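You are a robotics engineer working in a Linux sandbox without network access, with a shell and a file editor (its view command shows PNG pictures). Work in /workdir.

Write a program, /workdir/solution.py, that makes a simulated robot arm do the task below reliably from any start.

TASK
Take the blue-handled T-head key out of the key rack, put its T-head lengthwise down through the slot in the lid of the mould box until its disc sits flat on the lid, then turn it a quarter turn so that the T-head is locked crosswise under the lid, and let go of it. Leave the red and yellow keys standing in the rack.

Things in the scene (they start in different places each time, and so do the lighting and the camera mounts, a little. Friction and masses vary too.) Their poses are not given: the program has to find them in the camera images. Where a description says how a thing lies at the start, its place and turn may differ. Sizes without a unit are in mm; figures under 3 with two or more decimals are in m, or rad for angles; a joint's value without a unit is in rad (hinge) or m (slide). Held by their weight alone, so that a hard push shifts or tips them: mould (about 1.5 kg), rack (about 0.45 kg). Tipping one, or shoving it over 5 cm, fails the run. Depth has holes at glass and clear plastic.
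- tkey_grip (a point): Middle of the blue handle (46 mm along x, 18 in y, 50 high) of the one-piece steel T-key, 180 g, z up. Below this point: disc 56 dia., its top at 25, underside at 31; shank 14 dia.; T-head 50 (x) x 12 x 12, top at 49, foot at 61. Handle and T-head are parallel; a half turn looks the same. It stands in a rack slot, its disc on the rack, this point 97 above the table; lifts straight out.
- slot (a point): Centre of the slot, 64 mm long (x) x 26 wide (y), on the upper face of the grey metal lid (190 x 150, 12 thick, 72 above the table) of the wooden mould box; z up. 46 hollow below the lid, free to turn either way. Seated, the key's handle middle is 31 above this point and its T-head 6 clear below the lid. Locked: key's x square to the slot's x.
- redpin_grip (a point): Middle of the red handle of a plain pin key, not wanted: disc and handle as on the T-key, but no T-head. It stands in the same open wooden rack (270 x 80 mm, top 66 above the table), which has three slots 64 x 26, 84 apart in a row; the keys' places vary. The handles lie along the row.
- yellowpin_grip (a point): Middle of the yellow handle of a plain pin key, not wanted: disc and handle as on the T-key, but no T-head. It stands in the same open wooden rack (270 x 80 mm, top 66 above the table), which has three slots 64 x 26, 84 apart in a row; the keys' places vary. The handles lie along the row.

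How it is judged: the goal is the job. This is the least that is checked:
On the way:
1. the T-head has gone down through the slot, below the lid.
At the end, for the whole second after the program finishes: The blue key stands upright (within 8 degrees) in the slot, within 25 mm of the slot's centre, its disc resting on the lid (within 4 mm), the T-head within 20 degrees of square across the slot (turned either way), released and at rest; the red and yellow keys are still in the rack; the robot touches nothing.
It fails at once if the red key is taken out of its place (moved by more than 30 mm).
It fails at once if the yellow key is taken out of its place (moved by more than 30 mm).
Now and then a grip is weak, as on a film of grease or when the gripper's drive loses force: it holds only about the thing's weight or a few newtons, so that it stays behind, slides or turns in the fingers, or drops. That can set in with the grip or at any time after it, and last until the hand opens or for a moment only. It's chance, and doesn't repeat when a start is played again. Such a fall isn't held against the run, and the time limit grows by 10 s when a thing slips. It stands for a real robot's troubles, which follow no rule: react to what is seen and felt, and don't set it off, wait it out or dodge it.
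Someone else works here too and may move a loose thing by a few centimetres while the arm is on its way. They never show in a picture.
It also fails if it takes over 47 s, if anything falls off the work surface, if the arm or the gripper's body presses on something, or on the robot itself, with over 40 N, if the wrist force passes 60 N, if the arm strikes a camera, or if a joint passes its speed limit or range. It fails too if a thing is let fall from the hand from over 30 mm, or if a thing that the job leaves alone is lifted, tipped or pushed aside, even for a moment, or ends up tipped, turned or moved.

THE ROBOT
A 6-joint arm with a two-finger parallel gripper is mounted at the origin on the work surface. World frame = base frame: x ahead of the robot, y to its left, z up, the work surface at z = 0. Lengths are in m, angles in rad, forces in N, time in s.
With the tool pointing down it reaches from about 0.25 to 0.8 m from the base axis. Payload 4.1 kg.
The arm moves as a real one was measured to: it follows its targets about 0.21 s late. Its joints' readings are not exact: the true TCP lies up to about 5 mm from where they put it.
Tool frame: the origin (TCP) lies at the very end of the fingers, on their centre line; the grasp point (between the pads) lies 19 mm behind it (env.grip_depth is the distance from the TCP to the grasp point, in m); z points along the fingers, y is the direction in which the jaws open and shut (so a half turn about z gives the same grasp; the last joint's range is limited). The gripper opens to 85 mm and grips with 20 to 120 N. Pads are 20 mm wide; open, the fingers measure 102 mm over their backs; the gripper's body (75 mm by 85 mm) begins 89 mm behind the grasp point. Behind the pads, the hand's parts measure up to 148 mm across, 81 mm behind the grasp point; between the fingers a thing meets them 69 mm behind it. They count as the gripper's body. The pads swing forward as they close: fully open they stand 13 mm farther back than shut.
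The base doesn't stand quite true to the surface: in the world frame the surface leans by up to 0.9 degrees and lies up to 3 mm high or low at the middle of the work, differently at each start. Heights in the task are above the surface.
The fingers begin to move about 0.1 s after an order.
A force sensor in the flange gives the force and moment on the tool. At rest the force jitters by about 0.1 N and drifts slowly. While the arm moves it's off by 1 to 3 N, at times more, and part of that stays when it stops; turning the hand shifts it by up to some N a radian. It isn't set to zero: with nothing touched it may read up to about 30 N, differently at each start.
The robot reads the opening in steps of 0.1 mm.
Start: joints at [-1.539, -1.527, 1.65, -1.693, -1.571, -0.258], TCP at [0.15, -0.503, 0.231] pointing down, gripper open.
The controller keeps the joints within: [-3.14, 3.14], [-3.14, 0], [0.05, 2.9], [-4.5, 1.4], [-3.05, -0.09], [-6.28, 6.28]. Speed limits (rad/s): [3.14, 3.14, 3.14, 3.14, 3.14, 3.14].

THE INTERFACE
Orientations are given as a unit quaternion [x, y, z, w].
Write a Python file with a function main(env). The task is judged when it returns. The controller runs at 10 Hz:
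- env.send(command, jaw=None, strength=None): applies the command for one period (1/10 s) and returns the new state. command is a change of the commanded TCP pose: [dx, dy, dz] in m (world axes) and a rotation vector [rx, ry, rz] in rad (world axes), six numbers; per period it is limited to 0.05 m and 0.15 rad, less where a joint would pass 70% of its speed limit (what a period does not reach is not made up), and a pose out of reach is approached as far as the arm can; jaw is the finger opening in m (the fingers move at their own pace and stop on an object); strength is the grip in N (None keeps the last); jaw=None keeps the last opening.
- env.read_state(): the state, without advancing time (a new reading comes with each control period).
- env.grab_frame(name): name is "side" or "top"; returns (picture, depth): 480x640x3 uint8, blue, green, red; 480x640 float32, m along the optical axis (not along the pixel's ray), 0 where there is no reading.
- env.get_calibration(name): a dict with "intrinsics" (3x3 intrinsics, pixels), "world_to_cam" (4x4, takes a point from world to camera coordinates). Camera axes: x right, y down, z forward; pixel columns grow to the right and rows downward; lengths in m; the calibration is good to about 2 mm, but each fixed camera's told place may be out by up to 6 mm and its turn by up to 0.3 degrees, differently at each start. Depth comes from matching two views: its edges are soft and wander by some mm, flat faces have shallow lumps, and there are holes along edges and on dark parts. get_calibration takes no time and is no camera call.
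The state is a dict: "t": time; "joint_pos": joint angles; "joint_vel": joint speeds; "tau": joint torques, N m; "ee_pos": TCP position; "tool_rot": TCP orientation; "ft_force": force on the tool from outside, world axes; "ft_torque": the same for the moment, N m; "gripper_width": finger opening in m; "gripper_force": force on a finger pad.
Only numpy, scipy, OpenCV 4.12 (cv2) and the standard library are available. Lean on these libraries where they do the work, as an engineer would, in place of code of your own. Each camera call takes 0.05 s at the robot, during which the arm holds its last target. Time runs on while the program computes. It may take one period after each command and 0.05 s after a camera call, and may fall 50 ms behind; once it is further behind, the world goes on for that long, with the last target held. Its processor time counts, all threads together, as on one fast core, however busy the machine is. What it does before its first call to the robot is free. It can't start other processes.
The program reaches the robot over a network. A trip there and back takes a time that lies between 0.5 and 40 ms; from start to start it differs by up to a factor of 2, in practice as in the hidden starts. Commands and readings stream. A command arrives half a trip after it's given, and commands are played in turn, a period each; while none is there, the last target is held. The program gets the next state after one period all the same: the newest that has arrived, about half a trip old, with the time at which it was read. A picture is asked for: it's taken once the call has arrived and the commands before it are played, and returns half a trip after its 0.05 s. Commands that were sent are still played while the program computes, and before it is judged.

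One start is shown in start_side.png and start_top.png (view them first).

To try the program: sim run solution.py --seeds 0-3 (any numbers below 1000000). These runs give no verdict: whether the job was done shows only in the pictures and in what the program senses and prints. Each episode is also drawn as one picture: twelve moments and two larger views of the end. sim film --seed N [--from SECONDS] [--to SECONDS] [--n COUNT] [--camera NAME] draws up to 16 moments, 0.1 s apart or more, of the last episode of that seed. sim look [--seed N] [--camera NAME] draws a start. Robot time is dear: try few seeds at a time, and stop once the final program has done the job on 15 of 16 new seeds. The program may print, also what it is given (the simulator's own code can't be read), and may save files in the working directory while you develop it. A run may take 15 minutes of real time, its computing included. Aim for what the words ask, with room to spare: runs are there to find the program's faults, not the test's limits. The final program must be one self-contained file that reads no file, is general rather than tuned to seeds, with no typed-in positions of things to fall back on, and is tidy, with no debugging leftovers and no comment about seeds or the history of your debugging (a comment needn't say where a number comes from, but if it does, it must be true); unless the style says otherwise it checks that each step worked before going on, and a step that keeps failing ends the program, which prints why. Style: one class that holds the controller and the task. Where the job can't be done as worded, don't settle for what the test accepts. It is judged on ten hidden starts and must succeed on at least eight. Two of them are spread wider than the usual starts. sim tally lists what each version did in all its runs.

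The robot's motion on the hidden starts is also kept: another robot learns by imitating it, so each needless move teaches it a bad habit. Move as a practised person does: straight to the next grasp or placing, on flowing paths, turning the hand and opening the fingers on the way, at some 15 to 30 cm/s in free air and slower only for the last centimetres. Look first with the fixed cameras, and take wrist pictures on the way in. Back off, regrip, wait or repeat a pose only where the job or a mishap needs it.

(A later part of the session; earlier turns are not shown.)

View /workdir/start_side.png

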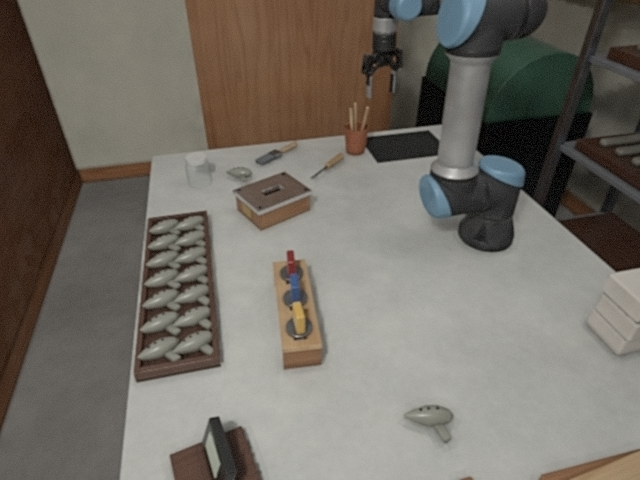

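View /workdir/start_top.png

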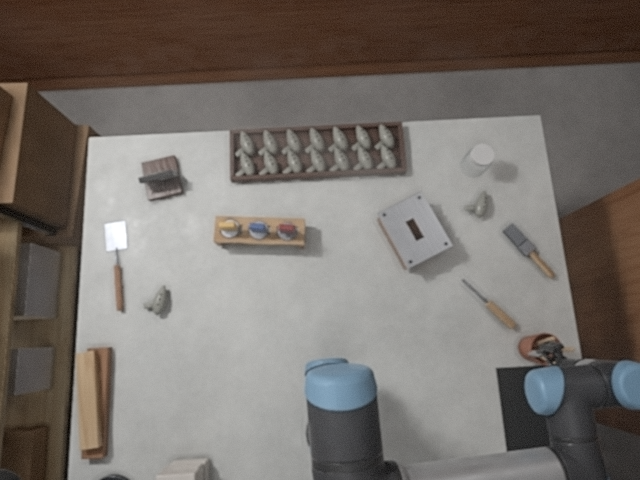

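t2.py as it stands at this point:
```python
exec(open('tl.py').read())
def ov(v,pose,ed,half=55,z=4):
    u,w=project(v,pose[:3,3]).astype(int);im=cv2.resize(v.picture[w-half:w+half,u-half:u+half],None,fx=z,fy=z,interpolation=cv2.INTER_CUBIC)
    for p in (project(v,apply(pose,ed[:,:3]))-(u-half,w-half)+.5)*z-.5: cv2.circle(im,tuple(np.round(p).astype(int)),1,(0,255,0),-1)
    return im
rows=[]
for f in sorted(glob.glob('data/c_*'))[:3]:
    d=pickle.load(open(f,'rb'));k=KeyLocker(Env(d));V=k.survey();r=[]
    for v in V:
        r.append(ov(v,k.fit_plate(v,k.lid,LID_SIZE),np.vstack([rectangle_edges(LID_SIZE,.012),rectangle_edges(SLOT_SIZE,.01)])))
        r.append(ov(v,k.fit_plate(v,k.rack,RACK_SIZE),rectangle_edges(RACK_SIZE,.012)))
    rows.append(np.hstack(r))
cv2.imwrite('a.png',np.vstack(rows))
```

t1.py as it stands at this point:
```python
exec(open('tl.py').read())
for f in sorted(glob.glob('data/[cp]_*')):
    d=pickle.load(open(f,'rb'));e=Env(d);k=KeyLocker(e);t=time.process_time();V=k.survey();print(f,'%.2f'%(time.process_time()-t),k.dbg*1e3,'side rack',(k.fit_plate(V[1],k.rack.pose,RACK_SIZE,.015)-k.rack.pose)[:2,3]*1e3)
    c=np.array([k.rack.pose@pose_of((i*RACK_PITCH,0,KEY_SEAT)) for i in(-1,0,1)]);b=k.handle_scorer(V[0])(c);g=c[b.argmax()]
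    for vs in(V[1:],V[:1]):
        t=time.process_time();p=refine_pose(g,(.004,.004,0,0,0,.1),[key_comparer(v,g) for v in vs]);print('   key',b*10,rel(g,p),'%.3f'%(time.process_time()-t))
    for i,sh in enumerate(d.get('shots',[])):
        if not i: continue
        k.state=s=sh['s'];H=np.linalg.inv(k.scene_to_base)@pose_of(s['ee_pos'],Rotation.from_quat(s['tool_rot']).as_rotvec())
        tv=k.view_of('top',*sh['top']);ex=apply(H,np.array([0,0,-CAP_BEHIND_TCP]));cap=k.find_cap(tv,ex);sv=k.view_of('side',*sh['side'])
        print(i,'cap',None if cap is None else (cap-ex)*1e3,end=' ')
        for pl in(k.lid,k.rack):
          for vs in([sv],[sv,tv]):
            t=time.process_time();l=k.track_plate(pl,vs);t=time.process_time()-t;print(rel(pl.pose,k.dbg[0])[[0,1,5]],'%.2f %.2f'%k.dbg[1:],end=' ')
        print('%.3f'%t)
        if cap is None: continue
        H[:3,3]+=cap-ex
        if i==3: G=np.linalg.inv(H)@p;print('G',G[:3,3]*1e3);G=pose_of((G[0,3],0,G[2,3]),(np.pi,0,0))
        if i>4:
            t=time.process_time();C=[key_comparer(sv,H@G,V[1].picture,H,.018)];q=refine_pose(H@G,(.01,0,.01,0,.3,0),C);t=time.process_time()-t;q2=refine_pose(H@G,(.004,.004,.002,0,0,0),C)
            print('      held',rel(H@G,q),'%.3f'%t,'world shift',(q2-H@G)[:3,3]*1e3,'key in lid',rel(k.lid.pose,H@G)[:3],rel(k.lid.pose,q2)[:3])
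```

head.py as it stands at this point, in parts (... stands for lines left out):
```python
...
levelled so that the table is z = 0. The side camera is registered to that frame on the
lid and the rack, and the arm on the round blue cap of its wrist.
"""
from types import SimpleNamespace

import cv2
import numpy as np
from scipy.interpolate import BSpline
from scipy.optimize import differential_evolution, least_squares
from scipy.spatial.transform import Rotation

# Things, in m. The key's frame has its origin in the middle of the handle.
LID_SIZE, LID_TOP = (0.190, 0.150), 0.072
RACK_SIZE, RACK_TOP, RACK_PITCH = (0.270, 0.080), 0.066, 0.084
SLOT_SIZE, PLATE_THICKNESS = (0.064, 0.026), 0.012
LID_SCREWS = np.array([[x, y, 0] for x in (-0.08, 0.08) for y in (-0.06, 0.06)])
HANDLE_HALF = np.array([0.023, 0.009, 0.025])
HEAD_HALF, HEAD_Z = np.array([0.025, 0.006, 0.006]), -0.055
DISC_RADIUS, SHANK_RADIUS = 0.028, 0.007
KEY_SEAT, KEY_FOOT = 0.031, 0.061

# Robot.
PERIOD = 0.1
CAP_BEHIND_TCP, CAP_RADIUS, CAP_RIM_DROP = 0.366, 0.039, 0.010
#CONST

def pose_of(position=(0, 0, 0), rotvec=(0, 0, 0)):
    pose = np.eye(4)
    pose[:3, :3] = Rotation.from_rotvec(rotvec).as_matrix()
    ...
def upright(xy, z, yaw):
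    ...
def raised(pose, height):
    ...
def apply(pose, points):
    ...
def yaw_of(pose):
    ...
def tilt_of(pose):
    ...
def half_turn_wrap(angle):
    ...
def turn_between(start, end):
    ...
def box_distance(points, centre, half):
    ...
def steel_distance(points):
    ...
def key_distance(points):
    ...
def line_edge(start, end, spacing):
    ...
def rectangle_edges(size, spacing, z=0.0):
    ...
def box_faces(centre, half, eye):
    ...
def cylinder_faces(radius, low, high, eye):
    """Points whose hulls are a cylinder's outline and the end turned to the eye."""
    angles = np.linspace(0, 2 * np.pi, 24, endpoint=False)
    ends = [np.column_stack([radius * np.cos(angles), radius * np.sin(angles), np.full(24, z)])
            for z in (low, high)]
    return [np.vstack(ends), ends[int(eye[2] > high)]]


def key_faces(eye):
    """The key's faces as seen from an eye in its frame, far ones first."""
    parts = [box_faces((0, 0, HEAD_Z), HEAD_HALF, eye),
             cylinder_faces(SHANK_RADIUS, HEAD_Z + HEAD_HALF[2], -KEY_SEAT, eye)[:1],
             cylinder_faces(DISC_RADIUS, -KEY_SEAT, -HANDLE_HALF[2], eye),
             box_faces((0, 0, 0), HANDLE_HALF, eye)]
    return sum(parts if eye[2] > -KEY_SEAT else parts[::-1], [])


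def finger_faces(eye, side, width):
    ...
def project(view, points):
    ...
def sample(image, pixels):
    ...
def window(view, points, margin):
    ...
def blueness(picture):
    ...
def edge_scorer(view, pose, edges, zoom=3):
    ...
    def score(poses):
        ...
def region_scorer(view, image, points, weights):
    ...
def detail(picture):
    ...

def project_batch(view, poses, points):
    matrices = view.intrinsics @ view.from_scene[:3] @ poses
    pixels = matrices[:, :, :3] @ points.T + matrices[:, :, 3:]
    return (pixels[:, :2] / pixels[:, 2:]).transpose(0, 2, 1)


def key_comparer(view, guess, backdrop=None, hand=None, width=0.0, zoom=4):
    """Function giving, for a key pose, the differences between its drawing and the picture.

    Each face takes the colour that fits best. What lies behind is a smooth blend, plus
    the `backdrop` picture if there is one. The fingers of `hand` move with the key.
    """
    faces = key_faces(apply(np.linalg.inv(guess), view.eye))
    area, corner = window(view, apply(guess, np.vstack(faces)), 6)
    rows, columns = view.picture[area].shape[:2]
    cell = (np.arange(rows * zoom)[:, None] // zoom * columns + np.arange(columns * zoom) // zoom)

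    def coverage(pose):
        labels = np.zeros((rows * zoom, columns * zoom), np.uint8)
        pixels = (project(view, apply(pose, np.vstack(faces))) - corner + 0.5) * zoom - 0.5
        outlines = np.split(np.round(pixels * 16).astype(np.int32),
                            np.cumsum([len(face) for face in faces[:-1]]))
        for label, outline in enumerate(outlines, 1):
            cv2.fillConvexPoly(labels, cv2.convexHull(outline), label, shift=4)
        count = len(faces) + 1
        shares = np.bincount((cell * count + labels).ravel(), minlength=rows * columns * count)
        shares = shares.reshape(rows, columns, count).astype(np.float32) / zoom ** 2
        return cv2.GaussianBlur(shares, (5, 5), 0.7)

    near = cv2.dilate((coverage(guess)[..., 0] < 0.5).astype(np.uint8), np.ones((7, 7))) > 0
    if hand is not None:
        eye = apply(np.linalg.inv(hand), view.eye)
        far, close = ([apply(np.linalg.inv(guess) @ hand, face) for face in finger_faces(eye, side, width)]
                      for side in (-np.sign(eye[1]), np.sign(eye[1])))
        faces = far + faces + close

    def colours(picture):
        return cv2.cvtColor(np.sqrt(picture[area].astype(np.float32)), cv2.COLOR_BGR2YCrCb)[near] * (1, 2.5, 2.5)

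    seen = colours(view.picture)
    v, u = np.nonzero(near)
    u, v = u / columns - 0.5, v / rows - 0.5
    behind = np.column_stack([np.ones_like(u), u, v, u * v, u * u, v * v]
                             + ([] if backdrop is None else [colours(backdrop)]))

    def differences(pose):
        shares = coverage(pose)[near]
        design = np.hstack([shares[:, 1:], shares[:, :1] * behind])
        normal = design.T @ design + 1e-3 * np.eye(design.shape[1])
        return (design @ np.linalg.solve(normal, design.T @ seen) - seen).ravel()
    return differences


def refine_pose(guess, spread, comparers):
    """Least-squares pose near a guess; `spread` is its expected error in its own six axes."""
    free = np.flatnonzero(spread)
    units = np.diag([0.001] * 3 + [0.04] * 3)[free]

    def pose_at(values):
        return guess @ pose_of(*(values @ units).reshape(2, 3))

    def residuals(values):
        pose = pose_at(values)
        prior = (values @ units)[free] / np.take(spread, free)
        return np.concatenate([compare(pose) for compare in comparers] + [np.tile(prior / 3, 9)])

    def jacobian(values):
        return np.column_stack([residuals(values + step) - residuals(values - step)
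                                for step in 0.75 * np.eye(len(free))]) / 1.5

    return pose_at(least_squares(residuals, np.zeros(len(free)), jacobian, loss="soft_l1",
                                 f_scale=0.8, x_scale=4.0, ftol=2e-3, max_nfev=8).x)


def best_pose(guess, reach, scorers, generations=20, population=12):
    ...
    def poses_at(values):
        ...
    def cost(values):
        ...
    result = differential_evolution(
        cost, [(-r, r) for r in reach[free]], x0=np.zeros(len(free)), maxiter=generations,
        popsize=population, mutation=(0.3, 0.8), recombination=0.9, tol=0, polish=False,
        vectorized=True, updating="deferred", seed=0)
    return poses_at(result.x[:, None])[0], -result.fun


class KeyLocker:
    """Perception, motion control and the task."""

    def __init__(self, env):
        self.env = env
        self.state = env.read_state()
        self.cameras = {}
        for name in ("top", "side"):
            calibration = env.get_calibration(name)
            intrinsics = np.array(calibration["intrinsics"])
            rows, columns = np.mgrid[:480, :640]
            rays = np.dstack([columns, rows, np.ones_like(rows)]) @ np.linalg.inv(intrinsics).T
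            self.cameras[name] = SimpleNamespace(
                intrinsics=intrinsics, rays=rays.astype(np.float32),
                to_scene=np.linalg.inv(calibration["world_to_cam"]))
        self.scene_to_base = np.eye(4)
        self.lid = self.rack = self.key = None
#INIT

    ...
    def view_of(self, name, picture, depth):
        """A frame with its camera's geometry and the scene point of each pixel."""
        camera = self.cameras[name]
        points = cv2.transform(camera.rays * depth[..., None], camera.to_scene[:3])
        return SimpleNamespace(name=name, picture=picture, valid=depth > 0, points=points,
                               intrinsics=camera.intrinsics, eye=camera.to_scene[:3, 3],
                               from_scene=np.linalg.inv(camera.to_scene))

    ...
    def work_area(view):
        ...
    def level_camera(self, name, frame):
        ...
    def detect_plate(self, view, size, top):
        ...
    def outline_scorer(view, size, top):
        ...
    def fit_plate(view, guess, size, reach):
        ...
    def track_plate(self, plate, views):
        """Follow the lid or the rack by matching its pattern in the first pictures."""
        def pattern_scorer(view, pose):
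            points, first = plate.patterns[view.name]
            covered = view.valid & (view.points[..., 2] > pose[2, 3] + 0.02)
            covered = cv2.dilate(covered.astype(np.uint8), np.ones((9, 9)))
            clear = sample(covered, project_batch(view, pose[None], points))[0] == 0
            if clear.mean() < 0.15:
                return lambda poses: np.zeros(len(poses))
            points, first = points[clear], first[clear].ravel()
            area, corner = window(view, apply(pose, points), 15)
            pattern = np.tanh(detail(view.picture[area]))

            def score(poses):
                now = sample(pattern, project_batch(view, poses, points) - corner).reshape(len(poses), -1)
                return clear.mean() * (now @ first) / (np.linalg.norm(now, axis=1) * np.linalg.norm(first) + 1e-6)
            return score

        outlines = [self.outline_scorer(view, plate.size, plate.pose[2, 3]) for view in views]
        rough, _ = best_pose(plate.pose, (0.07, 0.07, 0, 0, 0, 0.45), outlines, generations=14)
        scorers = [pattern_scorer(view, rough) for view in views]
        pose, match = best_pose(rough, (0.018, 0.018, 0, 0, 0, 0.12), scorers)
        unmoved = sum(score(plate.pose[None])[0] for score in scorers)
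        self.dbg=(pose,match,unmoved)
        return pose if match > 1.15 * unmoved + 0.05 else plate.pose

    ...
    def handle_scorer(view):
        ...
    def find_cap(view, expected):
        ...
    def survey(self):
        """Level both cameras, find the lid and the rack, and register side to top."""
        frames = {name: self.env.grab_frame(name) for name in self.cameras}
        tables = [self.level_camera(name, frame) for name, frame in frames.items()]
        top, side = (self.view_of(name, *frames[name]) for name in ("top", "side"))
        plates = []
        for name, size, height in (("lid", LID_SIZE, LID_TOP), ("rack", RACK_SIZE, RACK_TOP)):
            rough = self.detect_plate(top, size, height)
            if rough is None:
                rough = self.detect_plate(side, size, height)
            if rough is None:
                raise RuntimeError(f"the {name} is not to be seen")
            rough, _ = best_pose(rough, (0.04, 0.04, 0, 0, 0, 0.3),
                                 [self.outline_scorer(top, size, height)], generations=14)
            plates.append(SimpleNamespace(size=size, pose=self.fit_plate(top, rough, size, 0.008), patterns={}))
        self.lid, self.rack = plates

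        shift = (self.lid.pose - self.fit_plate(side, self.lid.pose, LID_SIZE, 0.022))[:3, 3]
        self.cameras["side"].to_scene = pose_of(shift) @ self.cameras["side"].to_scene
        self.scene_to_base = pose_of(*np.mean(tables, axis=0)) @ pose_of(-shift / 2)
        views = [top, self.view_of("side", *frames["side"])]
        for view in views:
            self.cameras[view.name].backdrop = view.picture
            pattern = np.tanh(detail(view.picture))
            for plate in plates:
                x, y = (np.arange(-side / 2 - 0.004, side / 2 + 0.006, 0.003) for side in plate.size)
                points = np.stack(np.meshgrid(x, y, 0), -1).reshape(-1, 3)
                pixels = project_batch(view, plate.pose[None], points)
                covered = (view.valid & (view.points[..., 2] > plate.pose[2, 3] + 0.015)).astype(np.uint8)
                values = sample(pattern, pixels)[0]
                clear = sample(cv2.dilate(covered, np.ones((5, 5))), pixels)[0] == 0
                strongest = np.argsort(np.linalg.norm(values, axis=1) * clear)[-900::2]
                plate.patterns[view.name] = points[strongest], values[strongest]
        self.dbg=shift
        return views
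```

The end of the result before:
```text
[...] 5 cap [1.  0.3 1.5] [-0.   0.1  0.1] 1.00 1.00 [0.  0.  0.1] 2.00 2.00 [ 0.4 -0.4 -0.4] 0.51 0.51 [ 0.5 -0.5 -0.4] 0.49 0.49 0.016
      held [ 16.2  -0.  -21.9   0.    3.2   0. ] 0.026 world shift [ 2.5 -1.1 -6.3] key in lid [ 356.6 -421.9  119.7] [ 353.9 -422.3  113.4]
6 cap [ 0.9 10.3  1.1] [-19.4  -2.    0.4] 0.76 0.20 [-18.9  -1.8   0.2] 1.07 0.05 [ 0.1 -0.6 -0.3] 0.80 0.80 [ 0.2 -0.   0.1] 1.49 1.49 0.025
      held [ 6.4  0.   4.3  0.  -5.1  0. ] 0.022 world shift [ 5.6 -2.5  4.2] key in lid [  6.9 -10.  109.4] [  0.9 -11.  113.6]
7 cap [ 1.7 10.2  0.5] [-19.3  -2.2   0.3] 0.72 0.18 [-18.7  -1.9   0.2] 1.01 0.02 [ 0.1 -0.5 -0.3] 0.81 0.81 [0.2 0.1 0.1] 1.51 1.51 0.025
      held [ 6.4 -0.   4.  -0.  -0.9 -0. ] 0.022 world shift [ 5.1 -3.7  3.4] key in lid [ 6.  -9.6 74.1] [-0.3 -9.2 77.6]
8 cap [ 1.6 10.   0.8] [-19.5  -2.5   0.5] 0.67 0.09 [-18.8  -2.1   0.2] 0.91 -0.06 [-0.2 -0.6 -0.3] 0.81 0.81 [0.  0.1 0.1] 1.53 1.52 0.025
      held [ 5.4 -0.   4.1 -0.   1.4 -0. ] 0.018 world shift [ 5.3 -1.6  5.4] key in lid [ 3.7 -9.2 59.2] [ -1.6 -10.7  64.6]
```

```bash
cd /workdir; cat >> tl.py <<'E'
def ovk(v,pose,half=22,z=7,H=None,fit=None):
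    u,w=project(v,apply(pose,np.array([0,0,-.015]))).astype(int);im=cv2.resize(v.picture[w-half:w+half,u-half:u+half],None,fx=z,fy=z,interpolation=cv2.INTER_CUBIC)
    im=cv2.convertScaleAbs(im,alpha=1.4)
    def dr(F,P,c):
        for f in F: cv2.polylines(im,[cv2.convexHull(np.round((project(v,apply(P,f))-(u-half,w-half)+.5)*z-.5).astype(np.int32))],True,c)
    dr(key_faces(apply(np.linalg.inv(pose),v.eye)),pose,(0,255,0))
    if H is not None:
        e=apply(np.linalg.inv(H),v.eye);dr(finger_faces(e,np.sign(e[1]),.018),H,(0,255,255))
    return im
E
cat > t2.py <<'E'
exec(open('tl.py').read())
T=[]
for f in sorted(glob.glob('data/[cp]_*')):
    d=pickle.load(open(f,'rb'));e=Env(d);k=KeyLocker(e);V=k.survey()
    c=np.array([k.rack.pose@pose_of((i*RACK_PITCH,0,KEY_SEAT)) for i in(-1,0,1)]);b=k.handle_scorer(V[0])(c);g=c[b.argmax()]
    p=refine_pose(g,(.004,.004,0,0,0,.1),[key_comparer(V[0],g)])
    if 'shots' not in d: T+=[ovk(v,g) for v in V]
    for i,sh in enumerate(d.get('shots',[])):
        if not i: continue
        s=sh['s'];H=np.linalg.inv(k.scene_to_base)@pose_of(s['ee_pos'],Rotation.from_quat(s['tool_rot']).as_rotvec())
        tv=k.view_of('top',*sh['top']);ex=apply(H,np.array([0,0,-CAP_BEHIND_TCP]));cap=k.find_cap(tv,ex);sv=k.view_of('side',*sh['side']);H[:3,3]+=cap-ex
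        if i==3: G=np.linalg.inv(H)@p;G=pose_of((G[0,3],0,G[2,3]),(np.pi,0,0))
        if i in(5,6,7): T.append(ovk(sv,H@G,H=H))
T=T[:24]
cv2.imwrite('a.png',np.vstack([np.hstack(T[i:i+6]) for i in range(0,24,6)]))
E
python3 t2.py
```

View /workdir/a.png

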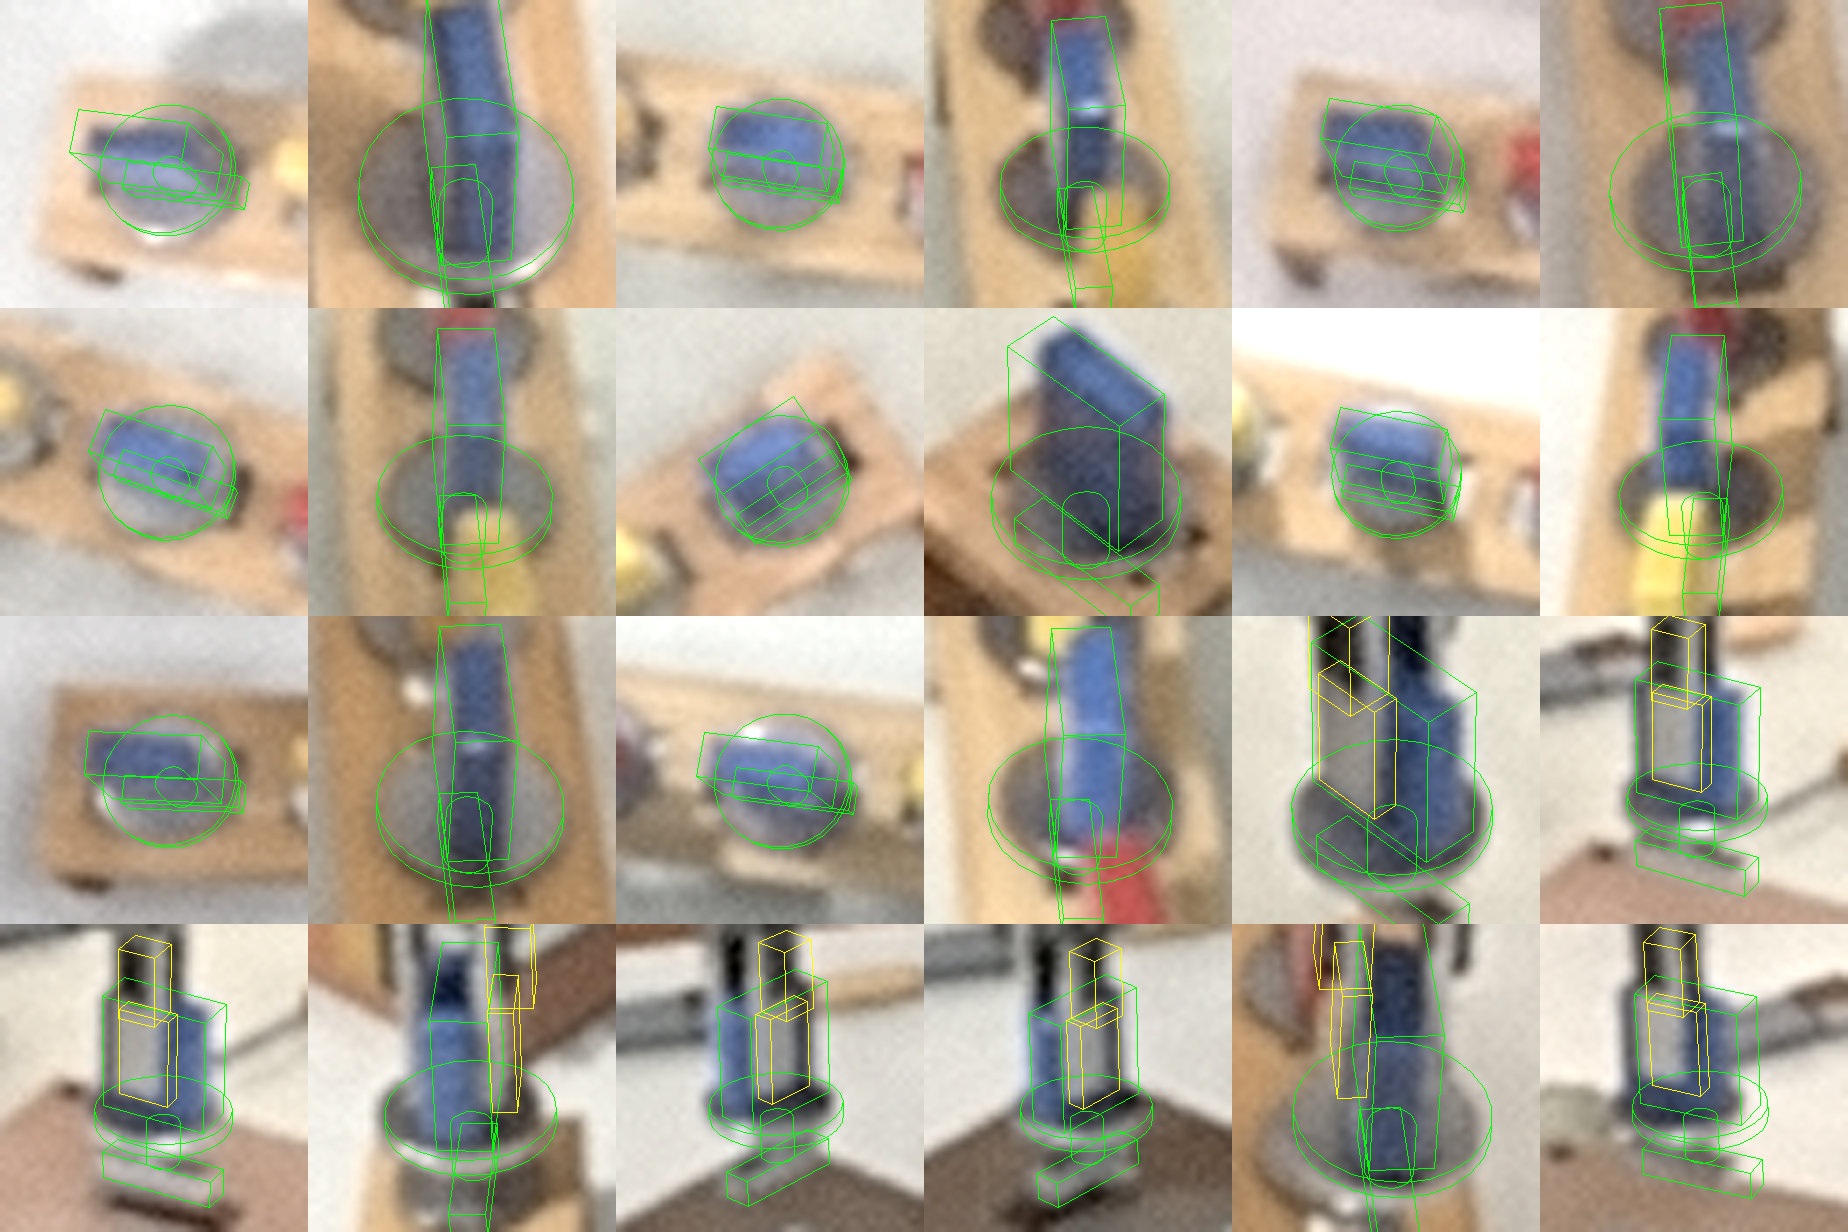

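```bash
cd /workdir; cat > t3.py <<'E'
exec(open('tl.py').read())
T=[]
for f in sorted(glob.glob('data/[cp]_*')):
    d=pickle.load(open(f,'rb'));e=Env(d);k=KeyLocker(e);V=k.survey()
    c=np.array([k.rack.pose@pose_of((i*RACK_PITCH,0,KEY_SEAT)) for i in(-1,0,1)]);b=k.handle_scorer(V[0])(c);g=c[b.argmax()]
    if 'shots' not in d: T+=[(v,g) for v in V]
def ev(pr=False):
    tot=[]
    for v,g in T:
        global HANDLE_HALF
        C=key_comparer(v,g);p=refine_pose(g,(.004,.004,0,0,0,.1),[C]);r=C(p);tot.append(np.mean(np.sqrt(1+(r/.8)**2)-1))
        if pr: print(v.name,rel(g,p)[[0,1,5]],end='\n' if v.name=='side' else ' ')
    return '%.4f %.4f'%(np.mean(tot[::2]),np.mean(tot[1::2]))
for h in [(23,9,25),(23,7.5,25),(23,6.5,25),(21,7.5,25),(19.5,7.5,25),(21,7.5,23.5),(21,6.5,25)]:
  for r in (28,26.5):
    HANDLE_HALF=np.array(h)/1e3;DISC_RADIUS=r/1e3;print(h,r,ev())
HANDLE_HALF=np.array((21,7,24.5))/1e3;DISC_RADIUS=.027;ev(True)
v,g=T[1];u,w=project(v,g[:3,3]).astype(int);v2,g2=T[9];u2,w2=project(v2,g2[:3,3]).astype(int)
cv2.imwrite('a.png',np.hstack([cv2.resize(x,None,fx=9,fy=9,interpolation=cv2.INTER_CUBIC) for x in(v.picture[w-65:w+30,u-35:u+35],v2.picture[w2-25:w2+70,u2-20:u2+90])]))
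E
python3 t3.py
```

View /workdir/a.png

```text
(23, 9, 25) 28 0.0877 0.2206
(23, 9, 25) 26.5 0.0839 0.2235
(23, 7.5, 25) 28 0.0880 0.2160
(23, 7.5, 25) 26.5 0.0829 0.2185
(23, 6.5, 25) 28 0.0895 0.2193
(23, 6.5, 25) 26.5 0.0835 0.2200
(21, 7.5, 25) 28 0.0823 0.2086
(21, 7.5, 25) 26.5 0.0761 0.2106
(19.5, 7.5, 25) 28 0.0805 0.2032
(19.5, 7.5, 25) 26.5 0.0760 0.2048
(21, 7.5, 23.5) 28 0.0826 0.2016
(21, 7.5, 23.5) 26.5 0.0765 0.2024
(21, 6.5, 25) 28 0.0835 0.2125
(21, 6.5, 25) 26.5 0.0790 0.2141
top [-5.3  2.7  6.2] side [1.2 0.1 2.6]
top [-0.8 -0.1 -0. ] side [ 0.2 -2.7 -1.9]
top [ 1.1  3.7 -1.5] side [7.2 6.2 1.5]
top [-0.4 -0.   1. ] side [-0.2  1.  -0. ]
top [ 2.2  2.3 -4.4] side [  5.    1.1 -10.8]
top [-0.2 -0.   0.3] side [-0.8 -2.5 -2.2]
top [ 0.8  0.3 -4.7] side [ 4.9 -0.1 -3.4]
top [-2.9  2.7 -3.2] side [-2.9  3.2 -1.1]
```

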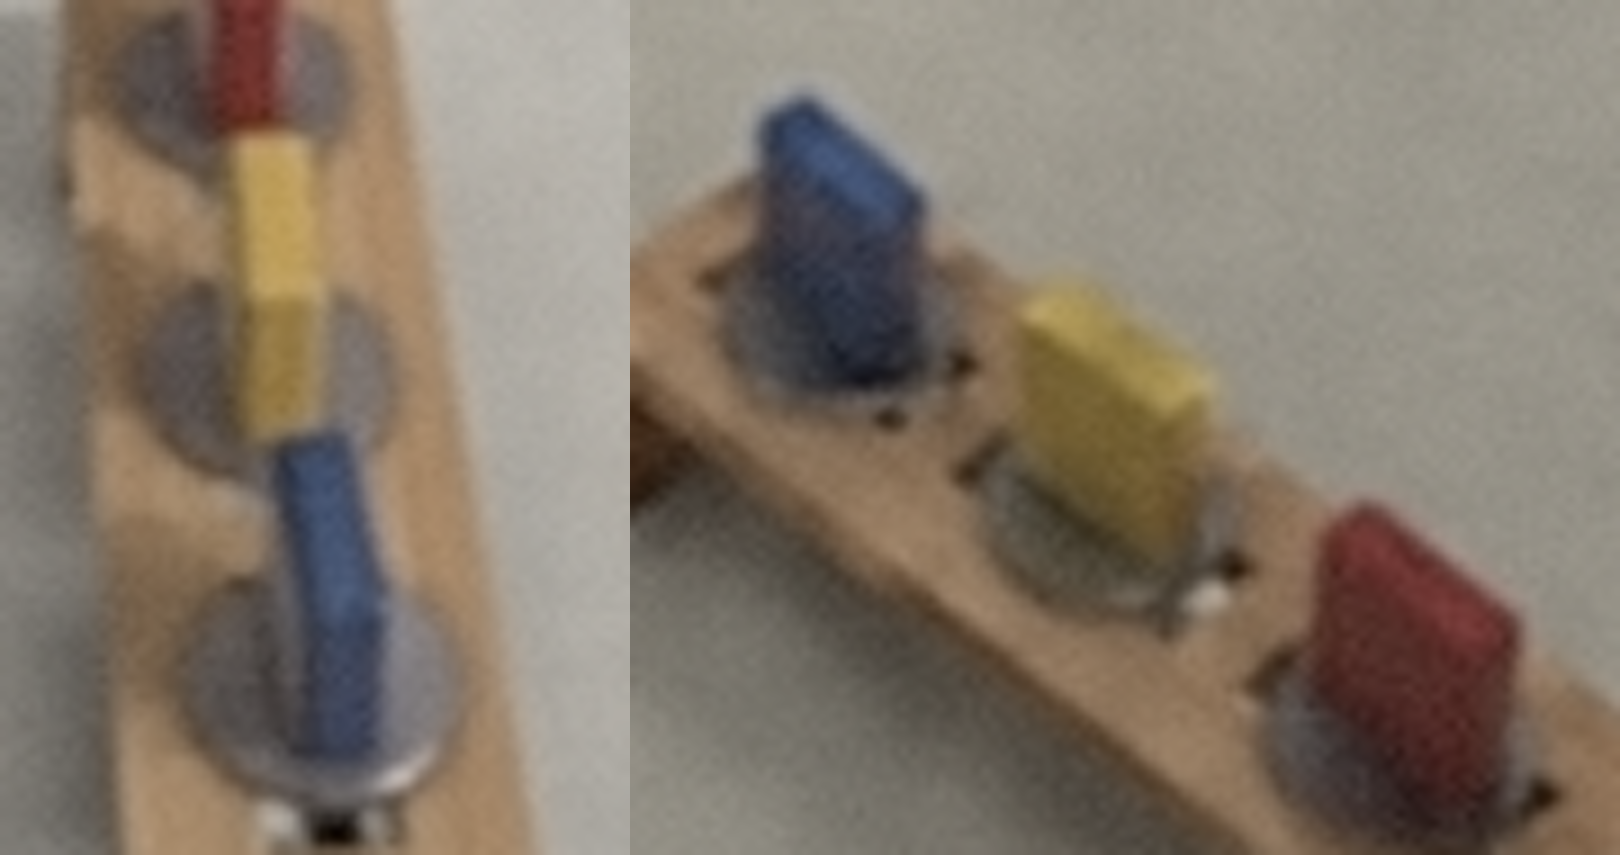

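```bash
cd /workdir; python3 - <<'E'
s=open('head.py').read()
def cut(a,b,new):
    global s
    i=s.index(a);j=s.index(b,i) if b else len(s);s=s[:i]+new+s[j:]
def rep(a,b):
    global s
    assert a in s,a
    s=s.replace(a,b)
rep("from scipy.interpolate import BSpline\n","")
rep("from scipy.spatial.transform","from scipy.spatial import cKDTree\nfrom scipy.spatial.transform")
rep("KEY_SEAT, KEY_FOOT = 0.031, 0.061\n","KEY_SEAT, KEY_FOOT = 0.031, 0.061\nHANDLE_LOOK = np.array([0.021, 0.0075, 0.024])  # Its rounded edges make it look smaller.\n")
rep("box_faces((0, 0, 0), HANDLE_HALF, eye)]","box_faces((0, 0, -0.0005), HANDLE_LOOK, eye)]")
rep("cylinder_faces(DISC_RADIUS,","cylinder_faces(DISC_RADIUS - 0.001,")
rep('''def key_faces(eye):
    """The key's faces as seen from an eye in its frame, far ones first."""''','''def key_faces(eye, seated):
    """(corners, is blue) of the key's faces as seen from an eye in its frame, far ones first."""''')
rep("    return sum(parts if eye[2] > -KEY_SEAT else parts[::-1], [])","""    parts = [[(face, part is parts[-1]) for face in part] for part in parts[2 if seated else 0:]]
    return sum(parts if eye[2] > -KEY_SEAT else parts[::-1], [])""")
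rep("#CONST\n",'''WRIST_BEHIND_TCP = 0.31
JAW_OPEN, GRIP_FORCE = 0.085, 60.0
GRIP_HEIGHT = 0.004  # Of the pads' middle above the handle's.

# Motion, in m, rad, s and N.
TRAVEL_SPEED, TOUCH_SPEED, TURN_SPEED, ACCELERATION = 0.28, 0.012, 1.2, 0.5
CARRY_HEIGHT = 0.222  # Of the handle's middle: the T-head passes well over the other keys.
MOUTH_GAP = 0.008  # Between T-head and lid, where the slow descent begins.
TOUCH_FORCE, BUMP_FORCE, CONTACT_STIFFNESS = 2.5, 14.0, 12000.0
MAX_ATTEMPTS = 5

''')
cut("def key_comparer","def refine_pose",'''def key_comparer(view, guesses, seated=False, hand=None, width=0.0, zoom=4):
    """Function giving, for a key pose, the differences between its drawing and the picture.

    Only pixels round the guessed poses count. Each face takes the colour that fits best,
    and so does the background: a smooth blend, plus the first picture where that helps.
    """
    faces = key_faces(apply(np.linalg.inv(guesses[0]), view.eye), seated)
    corners = np.vstack([face for face, _ in faces])
    area, origin = window(view, np.vstack([apply(guess, corners) for guess in guesses]), 6)
    rows, columns = view.picture[area].shape[:2]
    cell = np.arange(rows * zoom)[:, None] // zoom * columns + np.arange(columns * zoom) // zoom

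    def coverage(drawn):
        labels = np.zeros(cell.shape, np.uint8)
        for label, face in enumerate(drawn, 1):
            pixels = (project(view, face) - origin + 0.5) * zoom - 0.5
            cv2.fillConvexPoly(labels, cv2.convexHull(np.int32(pixels * 16 + 0.5)), label, shift=4)
        count = len(drawn) + 1
        shares = np.bincount((cell * count + labels).ravel(), minlength=rows * columns * count)
        return cv2.GaussianBlur(np.float32(shares.reshape(rows, columns, count)) / zoom ** 2, (5, 5), 0.7)

    near = np.zeros((rows, columns), np.uint8)
    for guess in guesses:
        pixels = project(view, apply(guess, corners)) - origin
        cv2.fillConvexPoly(near, cv2.convexHull(np.int32(pixels + 0.5)), 1)
    near = cv2.dilate(near, np.ones((5, 5))) > 0
    far_finger = near_finger = []
    if hand is not None:
        eye = apply(np.linalg.inv(hand), view.eye)
        far_finger, near_finger = ([apply(hand, face) for face in finger_faces(eye, side, width)]
                                   for side in (-np.sign(eye[1]), np.sign(eye[1])))
    is_blue = np.float32([0] * (1 + len(far_finger)) + [blue for _, blue in faces] + [0] * len(near_finger))

    def colours(picture):
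        return cv2.cvtColor(np.sqrt(np.float32(picture[area])), cv2.COLOR_BGR2YCrCb)[near] * (1, 2.5, 2.5)

    seen, seen_blue = colours(view.picture), blueness(view.picture[area])[near]
    v, u = np.nonzero(near)
    u, v = u / columns - 0.5, v / rows - 0.5
    behind = np.column_stack([np.ones_like(u), u, v, u * v, u * u, v * v]
                             + ([] if seated else [colours(view.backdrop)]))

    def differences(pose):
        shares = coverage(far_finger + [apply(pose, face) for face, _ in faces] + near_finger)[near]
        design = np.hstack([shares[:, 1:], shares[:, :1] * behind])
        normal = design.T @ design + 1e-3 * np.eye(design.shape[1])
        drawing = design @ np.linalg.solve(normal, design.T @ seen)
        return np.append(drawing - seen, shares @ is_blue - seen_blue)
    return differences


def mismatch(pose, comparers):
    return sum(np.hypot(compare(pose), 0.8).sum() for compare in comparers)


''')
rep("class KeyLocker:",'''def blend(start, end, share):
    """Orientation part way between two hand poses; the hand leans no more than at the ends."""
    def lean(pose):
        axis = np.cross((0, 0, -1), pose[:3, 2])
        return axis / np.sinc(1 - tilt_of(pose) / np.pi)

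    level_start, level_end = (pose_of(rotvec=-lean(pose)) @ pose for pose in (start, end))
    return (pose_of(rotvec=lean(start) + share * (lean(end) - lean(start)))
            @ pose_of(rotvec=share * turn_between(level_start, level_end)) @ level_start)[:3, :3]


def rounded_path(corners):
    """Closely spaced points along a polyline with rounded corners, and the distance to each."""
    points = [corners[0]]
    u = np.linspace(0, 1, 20)[:, None]
    for i in range(1, len(corners) - 1):
        legs = []
        for j in (i - 1, i + 1):
            leg = corners[j] - corners[i]
            share = 0.65 if j in (0, len(corners) - 1) else 0.5
            legs.append(leg * min(share, 0.09 / (np.linalg.norm(leg) + 1e-9)))
        points.append(corners[i] + (1 - u) ** 2 * legs[0] + u ** 2 * legs[1])
    points = np.vstack(points + [corners[-1]])
    return points, np.append(0, np.cumsum(np.linalg.norm(np.diff(points, axis=0), axis=1) + 1e-9))


def ease(share):
    share = np.clip(share, 0, 1)
    return share * share * (3 - 2 * share)


class KeyLocker:''')
rep("rays=rays.astype(np.float32),","rays=rays.astype(np.float32), backdrop=None,")
rep("intrinsics=camera.intrinsics, eye","backdrop=camera.backdrop, intrinsics=camera.intrinsics, eye")
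rep("        self.lid = self.rack = self.key = None\n#INIT\n",'''        self.target = self.tcp()
        self.speed = 0.0
        self.jaw = JAW_OPEN
        self.lid = self.rack = None
        self.key = None  # Its pose while it is not held, relative to its holder if it has one.
        self.holder = None  # The rack or the lid, while the key is seated in it.
        self.grip = None  # The key's pose in the tool frame while it is held.
        self.grip_width = 0.0
        self.obstacles = None
''')
rep("        self.dbg=(pose,match,unmoved)\n        return pose if match > 1.15 * unmoved + 0.05 else plate.pose\n","        if match > 1.08 * unmoved + 0.04:\n            plate.pose = pose\n")
cut("        self.dbg=shift",None,'''
        places = np.array([self.rack.pose @ pose_of((i * RACK_PITCH, 0, KEY_SEAT)) for i in (-1, 0, 1)])
        blue = self.handle_scorer(top)(places)
        if blue.max() < 0.1:
            raise RuntimeError("no blue key is to be seen in the rack")
        self.note_seated(self.rack, places[blue.argmax()], [top], (0.003, 0.002, 0, 0, 0, 0))

    def note_seated(self, plate, guess, views, spread):
        pose = refine_pose(guess, spread, [key_comparer(view, [guess], seated=True) for view in views])
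        self.holder, self.key = plate, np.linalg.inv(plate.pose) @ pose

    def key_pose(self):
        return self.key if self.holder is None else self.holder.pose @ self.key

    def look(self, name):
        """Take a picture, and note where the arm was at that moment."""
        before, start = self.tcp(), self.state["t"]
        frame = self.env.grab_frame(name)
        self.state = self.env.read_state()
        view = self.view_of(name, *frame)
        view.tcp = self.tcp()
        share = min(EXPOSURE / max(self.state["t"] - start, 1e-6), 1)
        view.tcp[:3, 3] += share * (before - view.tcp)[:3, 3]
        return view

    def register_arm(self, top):
        """Shift the scene-to-base transform so that the wrist's cap is where it is seen."""
        hand = self.in_scene(top.tcp)
        if tilt_of(hand) < np.pi - 0.1:
            return
        expected = hand[:3, 3] - CAP_BEHIND_TCP * hand[:3, 2]
        seen = self.find_cap(top, expected)
        if seen is not None:
            self.scene_to_base = self.scene_to_base @ pose_of(expected - seen)

    def measure_grip(self, views):
        """Update the key's pose in the hand; returns whether it has slid or swung there."""
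        comparers = []
        jaw_axis = np.abs(self.grip[1, :3]).round()
        down = self.in_scene(views[-1].tcp)[2, :3] * (-1, 0, -1)
        guesses = [pose_of(slide * down) @ self.grip @ pose_of(rotvec=swing * jaw_axis)
                   for slide in (0, -0.007, 0.007, 0.014, 0.021, 0.028, 0.035) for swing in (0, -0.25, 0.25)]
        for view in views:
            hand = self.in_scene(view.tcp)
            if self.handle_scorer(view)(hand @ guesses).max() > 0.1:
                compare = key_comparer(view, hand @ guesses, hand=hand, width=self.grip_width)
                comparers.append(lambda grip, compare=compare, hand=hand: compare(hand @ grip))
        if not comparers:
            return False
        guess = min(guesses, key=lambda grip: mismatch(grip, comparers))
        grip = refine_pose(guess, (0.004, 0.004, 0.004, *(0.1 * jaw_axis)), comparers)
        slid = np.linalg.norm((grip - self.grip)[:3, 3]) > 0.008
        swung = np.linalg.norm(turn_between(self.grip, grip)) > 0.12
        if not swung:
            head = np.array([0, 0, HEAD_Z / 2])
            grip = pose_of(apply(grip, head) - apply(self.grip, head)) @ self.grip
        self.grip = grip
        return slid or swung

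    def sight(self, plate, cameras):
        """Generator that spreads a look at the plate, the arm and the held key over periods."""
        views = []
        for name in cameras:
            views.append(self.look(name))
            if name == "top":
                self.register_arm(views[-1])
            if len(views) == len(cameras):
                self.track_plate(plate, views)
            yield
        if self.grip is not None and self.measure_grip(views):
            print("The key has shifted in the fingers.")

#LOCATE
    # ---- Motion ----

    def tcp(self):
        return pose_of(self.state["ee_pos"], Rotation.from_quat(self.state["tool_rot"]).as_rotvec())

    def in_scene(self, pose):
        return np.linalg.inv(self.scene_to_base) @ pose

    def step(self, target):
        """Command a TCP pose, in the base frame, for one period."""
        command = np.append((target - self.target)[:3, 3], turn_between(self.target, target))
        self.state = self.env.send(command, jaw=self.jaw, strength=GRIP_FORCE)
        self.target = target
        if self.grip is not None and self.state["gripper_width"] < 0.008:
            self.grip = None
            raise RuntimeError("the key slipped out of the fingers")

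    def glide(self, goal, via=(), end_speed=0.0, events=()):
        """Move smoothly past the `via` points to the scene pose that `goal()` returns.

        `events` are pairs of a distance to go and a generator, which from there on is
        advanced once a period. If that changes the goal, the path bends to follow it.
        """
        start, end = self.target, self.scene_to_base @ goal()
        points, distances = rounded_path(
            [start[:3, 3], *(apply(self.scene_to_base, point) for point in via), end[:3, 3]])
        length = distances[-1]
        turn_from = distances[1] if len(via) > 1 else 0.0
        turn_length = max((length - 0.07 if len(via) > 0 else length) - turn_from, 0.5 * (length - turn_from))
        angle = np.linalg.norm(turn_between(start, end))
        top_speed = min(TRAVEL_SPEED, TURN_SPEED * turn_length / (1.5 * angle + 1e-9))
        events, force = list(events), self.state["ft_force"]
        done, correction, drift = 0.0, np.zeros(6), np.zeros(6)
        while True:
            if events and length - done <= events[0][0] and next(events[0][1], "over") == "over":
                events.pop(0)
            now = self.scene_to_base @ goal()
            lacking = np.append((now - end)[:3, 3], turn_between(end, now)) - correction
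            astray = np.linalg.norm(lacking[:3]) + 0.05 * np.linalg.norm(lacking[3:])
            left = length - done
            if left <= 0 and not events and astray < 0.001:
                self.speed = end_speed
                return
            drift = 0.3 * drift + 0.35 * lacking * min(1, 0.015 / (astray + 1e-9))
            correction += drift
            room = max(left - 1.5 * max(astray - 0.008, 0), 0)
            self.speed = min(top_speed, self.speed + ACCELERATION * PERIOD,
                             np.sqrt(end_speed ** 2 + ACCELERATION * room), 0.02 + 2.2 * room)
            done = min(done + self.speed * PERIOD, length)
            target = pose_of([np.interp(done, distances, axis) for axis in points.T] + correction[:3],
                             correction[3:])
            target[:3, :3] = target[:3, :3] @ blend(start, end, ease((done - turn_from) / turn_length))
            self.step(target)
            push = self.state["ft_force"] - force
            if np.linalg.norm(push) > BUMP_FORCE:
                self.give_way(push)
                raise RuntimeError("the hand met something")
            force = force + 0.1 * push

    def give_way(self, push):
        """Take back the part of the command that presses on something."""
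        self.speed = 0.0
        target = self.target.copy()
        target[:3, 3] = self.state["ee_pos"] + push / CONTACT_STIFFNESS + 0.0004 * push / np.linalg.norm(push)
        self.step(target)

    def set_jaw(self, opening):
        """Generator, for use as an event of a glide."""
        self.jaw = opening
        yield from ()

    # ---- The task ----

    def upright_grip(self):
        """The key's pose in a hand that takes it from straight above with the least turning."""
        grips = [np.linalg.inv(pose_of((0, 0, GRIP_HEIGHT - self.env.grip_depth), rotvec))
                 for rotvec in ((np.pi, 0, 0), (0, np.pi, 0))]
        return min(grips, key=lambda grip: np.linalg.norm(turn_between(self.target @ grip, self.key_pose())))

    def take_key(self):
        if self.holder is None:
            grip, width = self.plan_loose_grip()
        else:
            grip, width = self.upright_grip(), 2 * HANDLE_HALF[1]

        def goal():
            return self.key_pose() @ np.linalg.inv(grip)

        here, there = self.in_scene(self.target)[:3, 3], goal()
        far = np.linalg.norm((there[:3, 3] - here)[:2]) > 0.03
        via = [there[:3, 3] - (0.13 if far else 0.06) * there[:3, 2]]
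        events = [(0.02, self.set_jaw(width + 0.028))]
        if self.holder is not None:
            events = [(0.1, self.sight(self.holder, ("top", "side"))),
                      (0.04, self.sight(self.holder, ("side",)))] + events
        self.jaw = JAW_OPEN
        self.glide(goal, via, events=events)
        self.jaw = 0.0
        for _ in range(12):
            before = self.state["gripper_width"]
            self.step(self.target)
            opening = self.state["gripper_width"]
            if opening < width + 0.004 and (self.state["gripper_force"] > GRIP_FORCE / 2 or before - opening < 0.0005):
                break
        if abs(opening - width) > 0.007:
            raise RuntimeError("the fingers did not close on the handle")
        self.grip, self.grip_width = grip, width

    def over_slot(self, yaw, height, shift=(0, 0)):
        """Hand pose that holds the key upright, `height` above its seat in the lid."""
        return self.lid.pose @ upright(shift, KEY_SEAT + height, yaw) @ np.linalg.inv(self.grip)

    def key_in_lid(self):
        return np.linalg.inv(self.lid.pose) @ self.in_scene(self.tcp()) @ self.grip

    def carry_and_insert(self):
        hand = self.in_scene(self.target)
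        mouth = KEY_FOOT - KEY_SEAT + MOUTH_GAP
        yaw = min((0, np.pi), key=lambda yaw: self.placing_cost(hand, self.over_slot(yaw, 0)))
        via = [raised(pose, CARRY_HEIGHT - (pose @ self.grip)[2, 3])[:3, 3]
               for pose in (hand, self.over_slot(yaw, 0))]
        self.glide(lambda: self.over_slot(yaw, mouth), via, TOUCH_SPEED,
                   [(0.075, self.sight(self.lid, ("top", "side"))), (0.01, self.sight(self.lid, ("side",)))])
        if self.lower_key():
            return
        for shift in ((0, 0), (0, 0.006), (0, -0.006), (0.006, 0), (-0.006, 0)):
            print("The T-head met the lid; aiming again.")
            clear = raised(self.in_scene(self.target), mouth - (self.key_in_lid()[2, 3] - KEY_SEAT))
            self.glide(lambda: clear)
            self.glide(lambda: self.over_slot(yaw, mouth, shift),
                       events=[(np.inf, self.sight(self.lid, ("top", "side")))])
            if self.lower_key():
                return
        raise RuntimeError("the T-head does not go into the slot")

    @staticmethod
    def placing_cost(hand, placing):
        return np.linalg.norm(turn_between(hand, placing))

    def lower_key(self):
        """Lower the key until it touches; returns whether it went down to its seat."""
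        force = self.state["ft_force"][2]
        while True:
            height = (self.in_scene(self.target) @ self.grip)[2, 3] - LID_TOP - KEY_SEAT
            if height < -0.009:
                self.speed = 0.0
                return True
            in_slot = 0.006 < height < KEY_FOOT - KEY_SEAT - 0.005
            self.step(raised(self.target, -PERIOD * TOUCH_SPEED * (2.5 if in_slot else 1)))
            push = self.state["ft_force"][2] - force
            if push > TOUCH_FORCE:
                self.give_way(np.array([0, 0, push]))
                return self.key_in_lid()[2, 3] - KEY_SEAT < 0.012
            force += 0.2 * push

    def turn_key(self):
        """Turn the seated key about its shank until it is square to the slot."""
        angle = half_turn_wrap(np.pi / 2 - yaw_of(self.key_in_lid()))
        if abs(angle) > 1.4 and angle * self.state["joint_pos"][5] < 0:
            angle -= np.pi * np.sign(angle)
        start = self.target @ self.grip
        force = self.state["ft_force"]
        count = int(1.5 * abs(angle) / (1.4 * PERIOD)) + 1
        for i in range(1, count + 1):
            self.step(start @ pose_of(rotvec=(0, 0, angle * ease(i / count))) @ np.linalg.inv(self.grip))
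        self.step(self.target)

    def let_go(self):
        """Open the fingers and draw them back off the handle."""
        self.grip, self.jaw = None, min(self.grip_width + 0.04, JAW_OPEN)
        for _ in range(10):
            self.step(self.target)
            if self.state["gripper_width"] > self.grip_width + 0.008:
                break
        clear = self.in_scene(self.target) @ pose_of((0, 0, -0.075))
        self.glide(lambda: clear)

    def run(self):
        self.survey()
        try:
            self.take_key()
            self.carry_and_insert()
            self.turn_key()
            self.let_go()
        except RuntimeError as e:
            print(e)
            g=pose_of((-.1,-.25,.1))@self.in_scene(self.target)
            self.glide(lambda:g)
        self.look("top");self.look("side")


def main(env):
    cv2.setNumThreads(1)
    KeyLocker(env).run()
''')
rep("PERIOD = 0.1","PERIOD, EXPOSURE = 0.1, 0.05")
open('solution.py','w').write(s)
E
cat > rec.txt <<'E'

# ---------------- development recorder ----------------
import pickle, traceback
class Rec:
    def __init__(s,env):
        s.e=env;s.grip_depth=env.grip_depth;s.log=[];s.frames=[];s.ev=[]
        s.cal={n:env.get_calibration(n) for n in('top','side')}
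    def get_calibration(s,n): return s.cal[n]
    def read_state(s): return s.e.read_state()
    def send(s,c,jaw=None,strength=None):
        st=s.e.send(c,jaw=jaw,strength=strength);s.log.append((np.array(c),jaw,st));return st
    def grab_frame(s,n):
        a=s.e.read_state();f=s.e.grab_frame(n);s.frames.append((n,f,a,s.e.read_state(),s.k.scene_to_base,s.k.grip));return f
def rel(a,b):
    m=np.linalg.inv(a)@b;return np.r_[m[:3,3]*1e3,np.degrees(Rotation.from_matrix(m[:3,:3]).as_rotvec())]
class Dev(KeyLocker):
    def p(s,*a): print('%.2f'%s.state['t'],*a)
    def register_arm(s,v):
        a=s.scene_to_base;super().register_arm(v);s.p('cap',rel(a,s.scene_to_base)[:3])
    def track_plate(s,pl,v):
        a=pl.pose;super().track_plate(pl,v)
        if a is not pl.pose: s.p('moved',pl.size,rel(a,pl.pose)[[0,1,5]])
    def measure_grip(s,v):
        a=s.grip;r=super().measure_grip(v);s.p('grip',rel(a,s.grip));return r
    def lower_key(s):
        r=super().lower_key();s.p('lower',r,s.key_in_lid()[:3,3]*1e3);return r
#EXTRA
def main(env):
    cv2.setNumThreads(1);np.set_printoptions(precision=1,suppress=True,linewidth=150)
    r=Rec(env);r.k=k=Dev(r)
    try: k.run()
    finally:
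        name='data/r_%.5f.pkl'%abs(r.cal['top']['world_to_cam'][0][3]);print(name)
        pickle.dump(dict(cal=r.cal,log=r.log,frames=r.frames),open(name,'wb'))
E
cat solution.py rec.txt > dev.py; sim run dev.py --seeds 0-3
```

```text
seed 0: ran (13.84 s, 0.18 s of it while the program computed)
  peaks (forces smoothed over 0.04 s; joint_speed as a share of its limit): {'wrist_N': 42.53, 'joint_speed': 0.24}
  printed:
    3.77 cap [ 2.1 -1.7 -0.7]
    7.77 cap [-0.2 -3.5  1.7]
    8.03 grip [-6.1  5.3 -2.7  0.   0.   0. ]
    The key has shifted in the fingers.
    8.60 grip [-1.3  2.  -2.   0.   0.   0. ]
    10.20 lower False [-1.6  0.6 55.1]
    The T-head met the lid; aiming again.
    the hand met something
    data/r_0.02183.pkl
seed 1: ran (14.95 s, 0.18 s of it while the program computed)
  peaks (forces smoothed over 0.04 s; joint_speed as a share of its limit): {'wrist_N': 18.64, 'joint_speed': 0.43}
  printed:
    3.38 cap [ 5.8 -7.3  0.3]
    6.88 cap [-1.8 -3.2  1.1]
    7.14 grip [4.3 0.  2.1 0.  0.  0. ]
    7.71 grip [-2.2 -2.7 -1.6  0.   0.   0. ]
    10.41 lower True [ 0.3 -1.3 31.4]
    data/r_0.04568.pkl
seed 2: ran (9.12 s, 0.18 s of it while the program computed)
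  peaks (forces smoothed over 0.04 s; joint_speed as a share of its limit): {'wrist_N': 5.6, 'joint_speed': 0.32}
  printed:
    3.87 cap [ 0.3  0.8 -2.5]
    the key slipped out of the fingers
    data/r_0.05773.pkl
seed 3: ran (15.4 s, 0.17 s of it while the program computed)
  peaks (forces smoothed over 0.04 s; joint_speed as a share of its limit): {'wrist_N': 29.71, 'joint_speed': 0.43}; upsets: ['mould was moved 25 mm at 6.5 s']
  printed:
    3.35 cap [ 6.8 -1.8 -2.8]
    7.15 cap [-1.7 -8.4 -2.2]
    7.32 moved (0.19, 0.15) [-10.   22.7  -0.4]
    7.42 grip [  1.9  -1.5 -37.9   0.   12.2   0. ]
    The key has shifted in the fingers.
    8.48 grip [ 3.6  1.4 12.4  0.  -0.   0. ]
    The key has shifted in the fingers.
    10.88 lower True [ 0.8 -1.  38.6]
    data/r_0.00819.pkl
seed 0 drawn, picture: /workdir/pics/film_15_0.png
seed 1 drawn, picture: /workdir/pics/film_15_1.png
seed 2 drawn, picture: /workdir/pics/film_15_2.png
seed 3 drawn, picture: /workdir/pics/film_15_3.png
4 run
```

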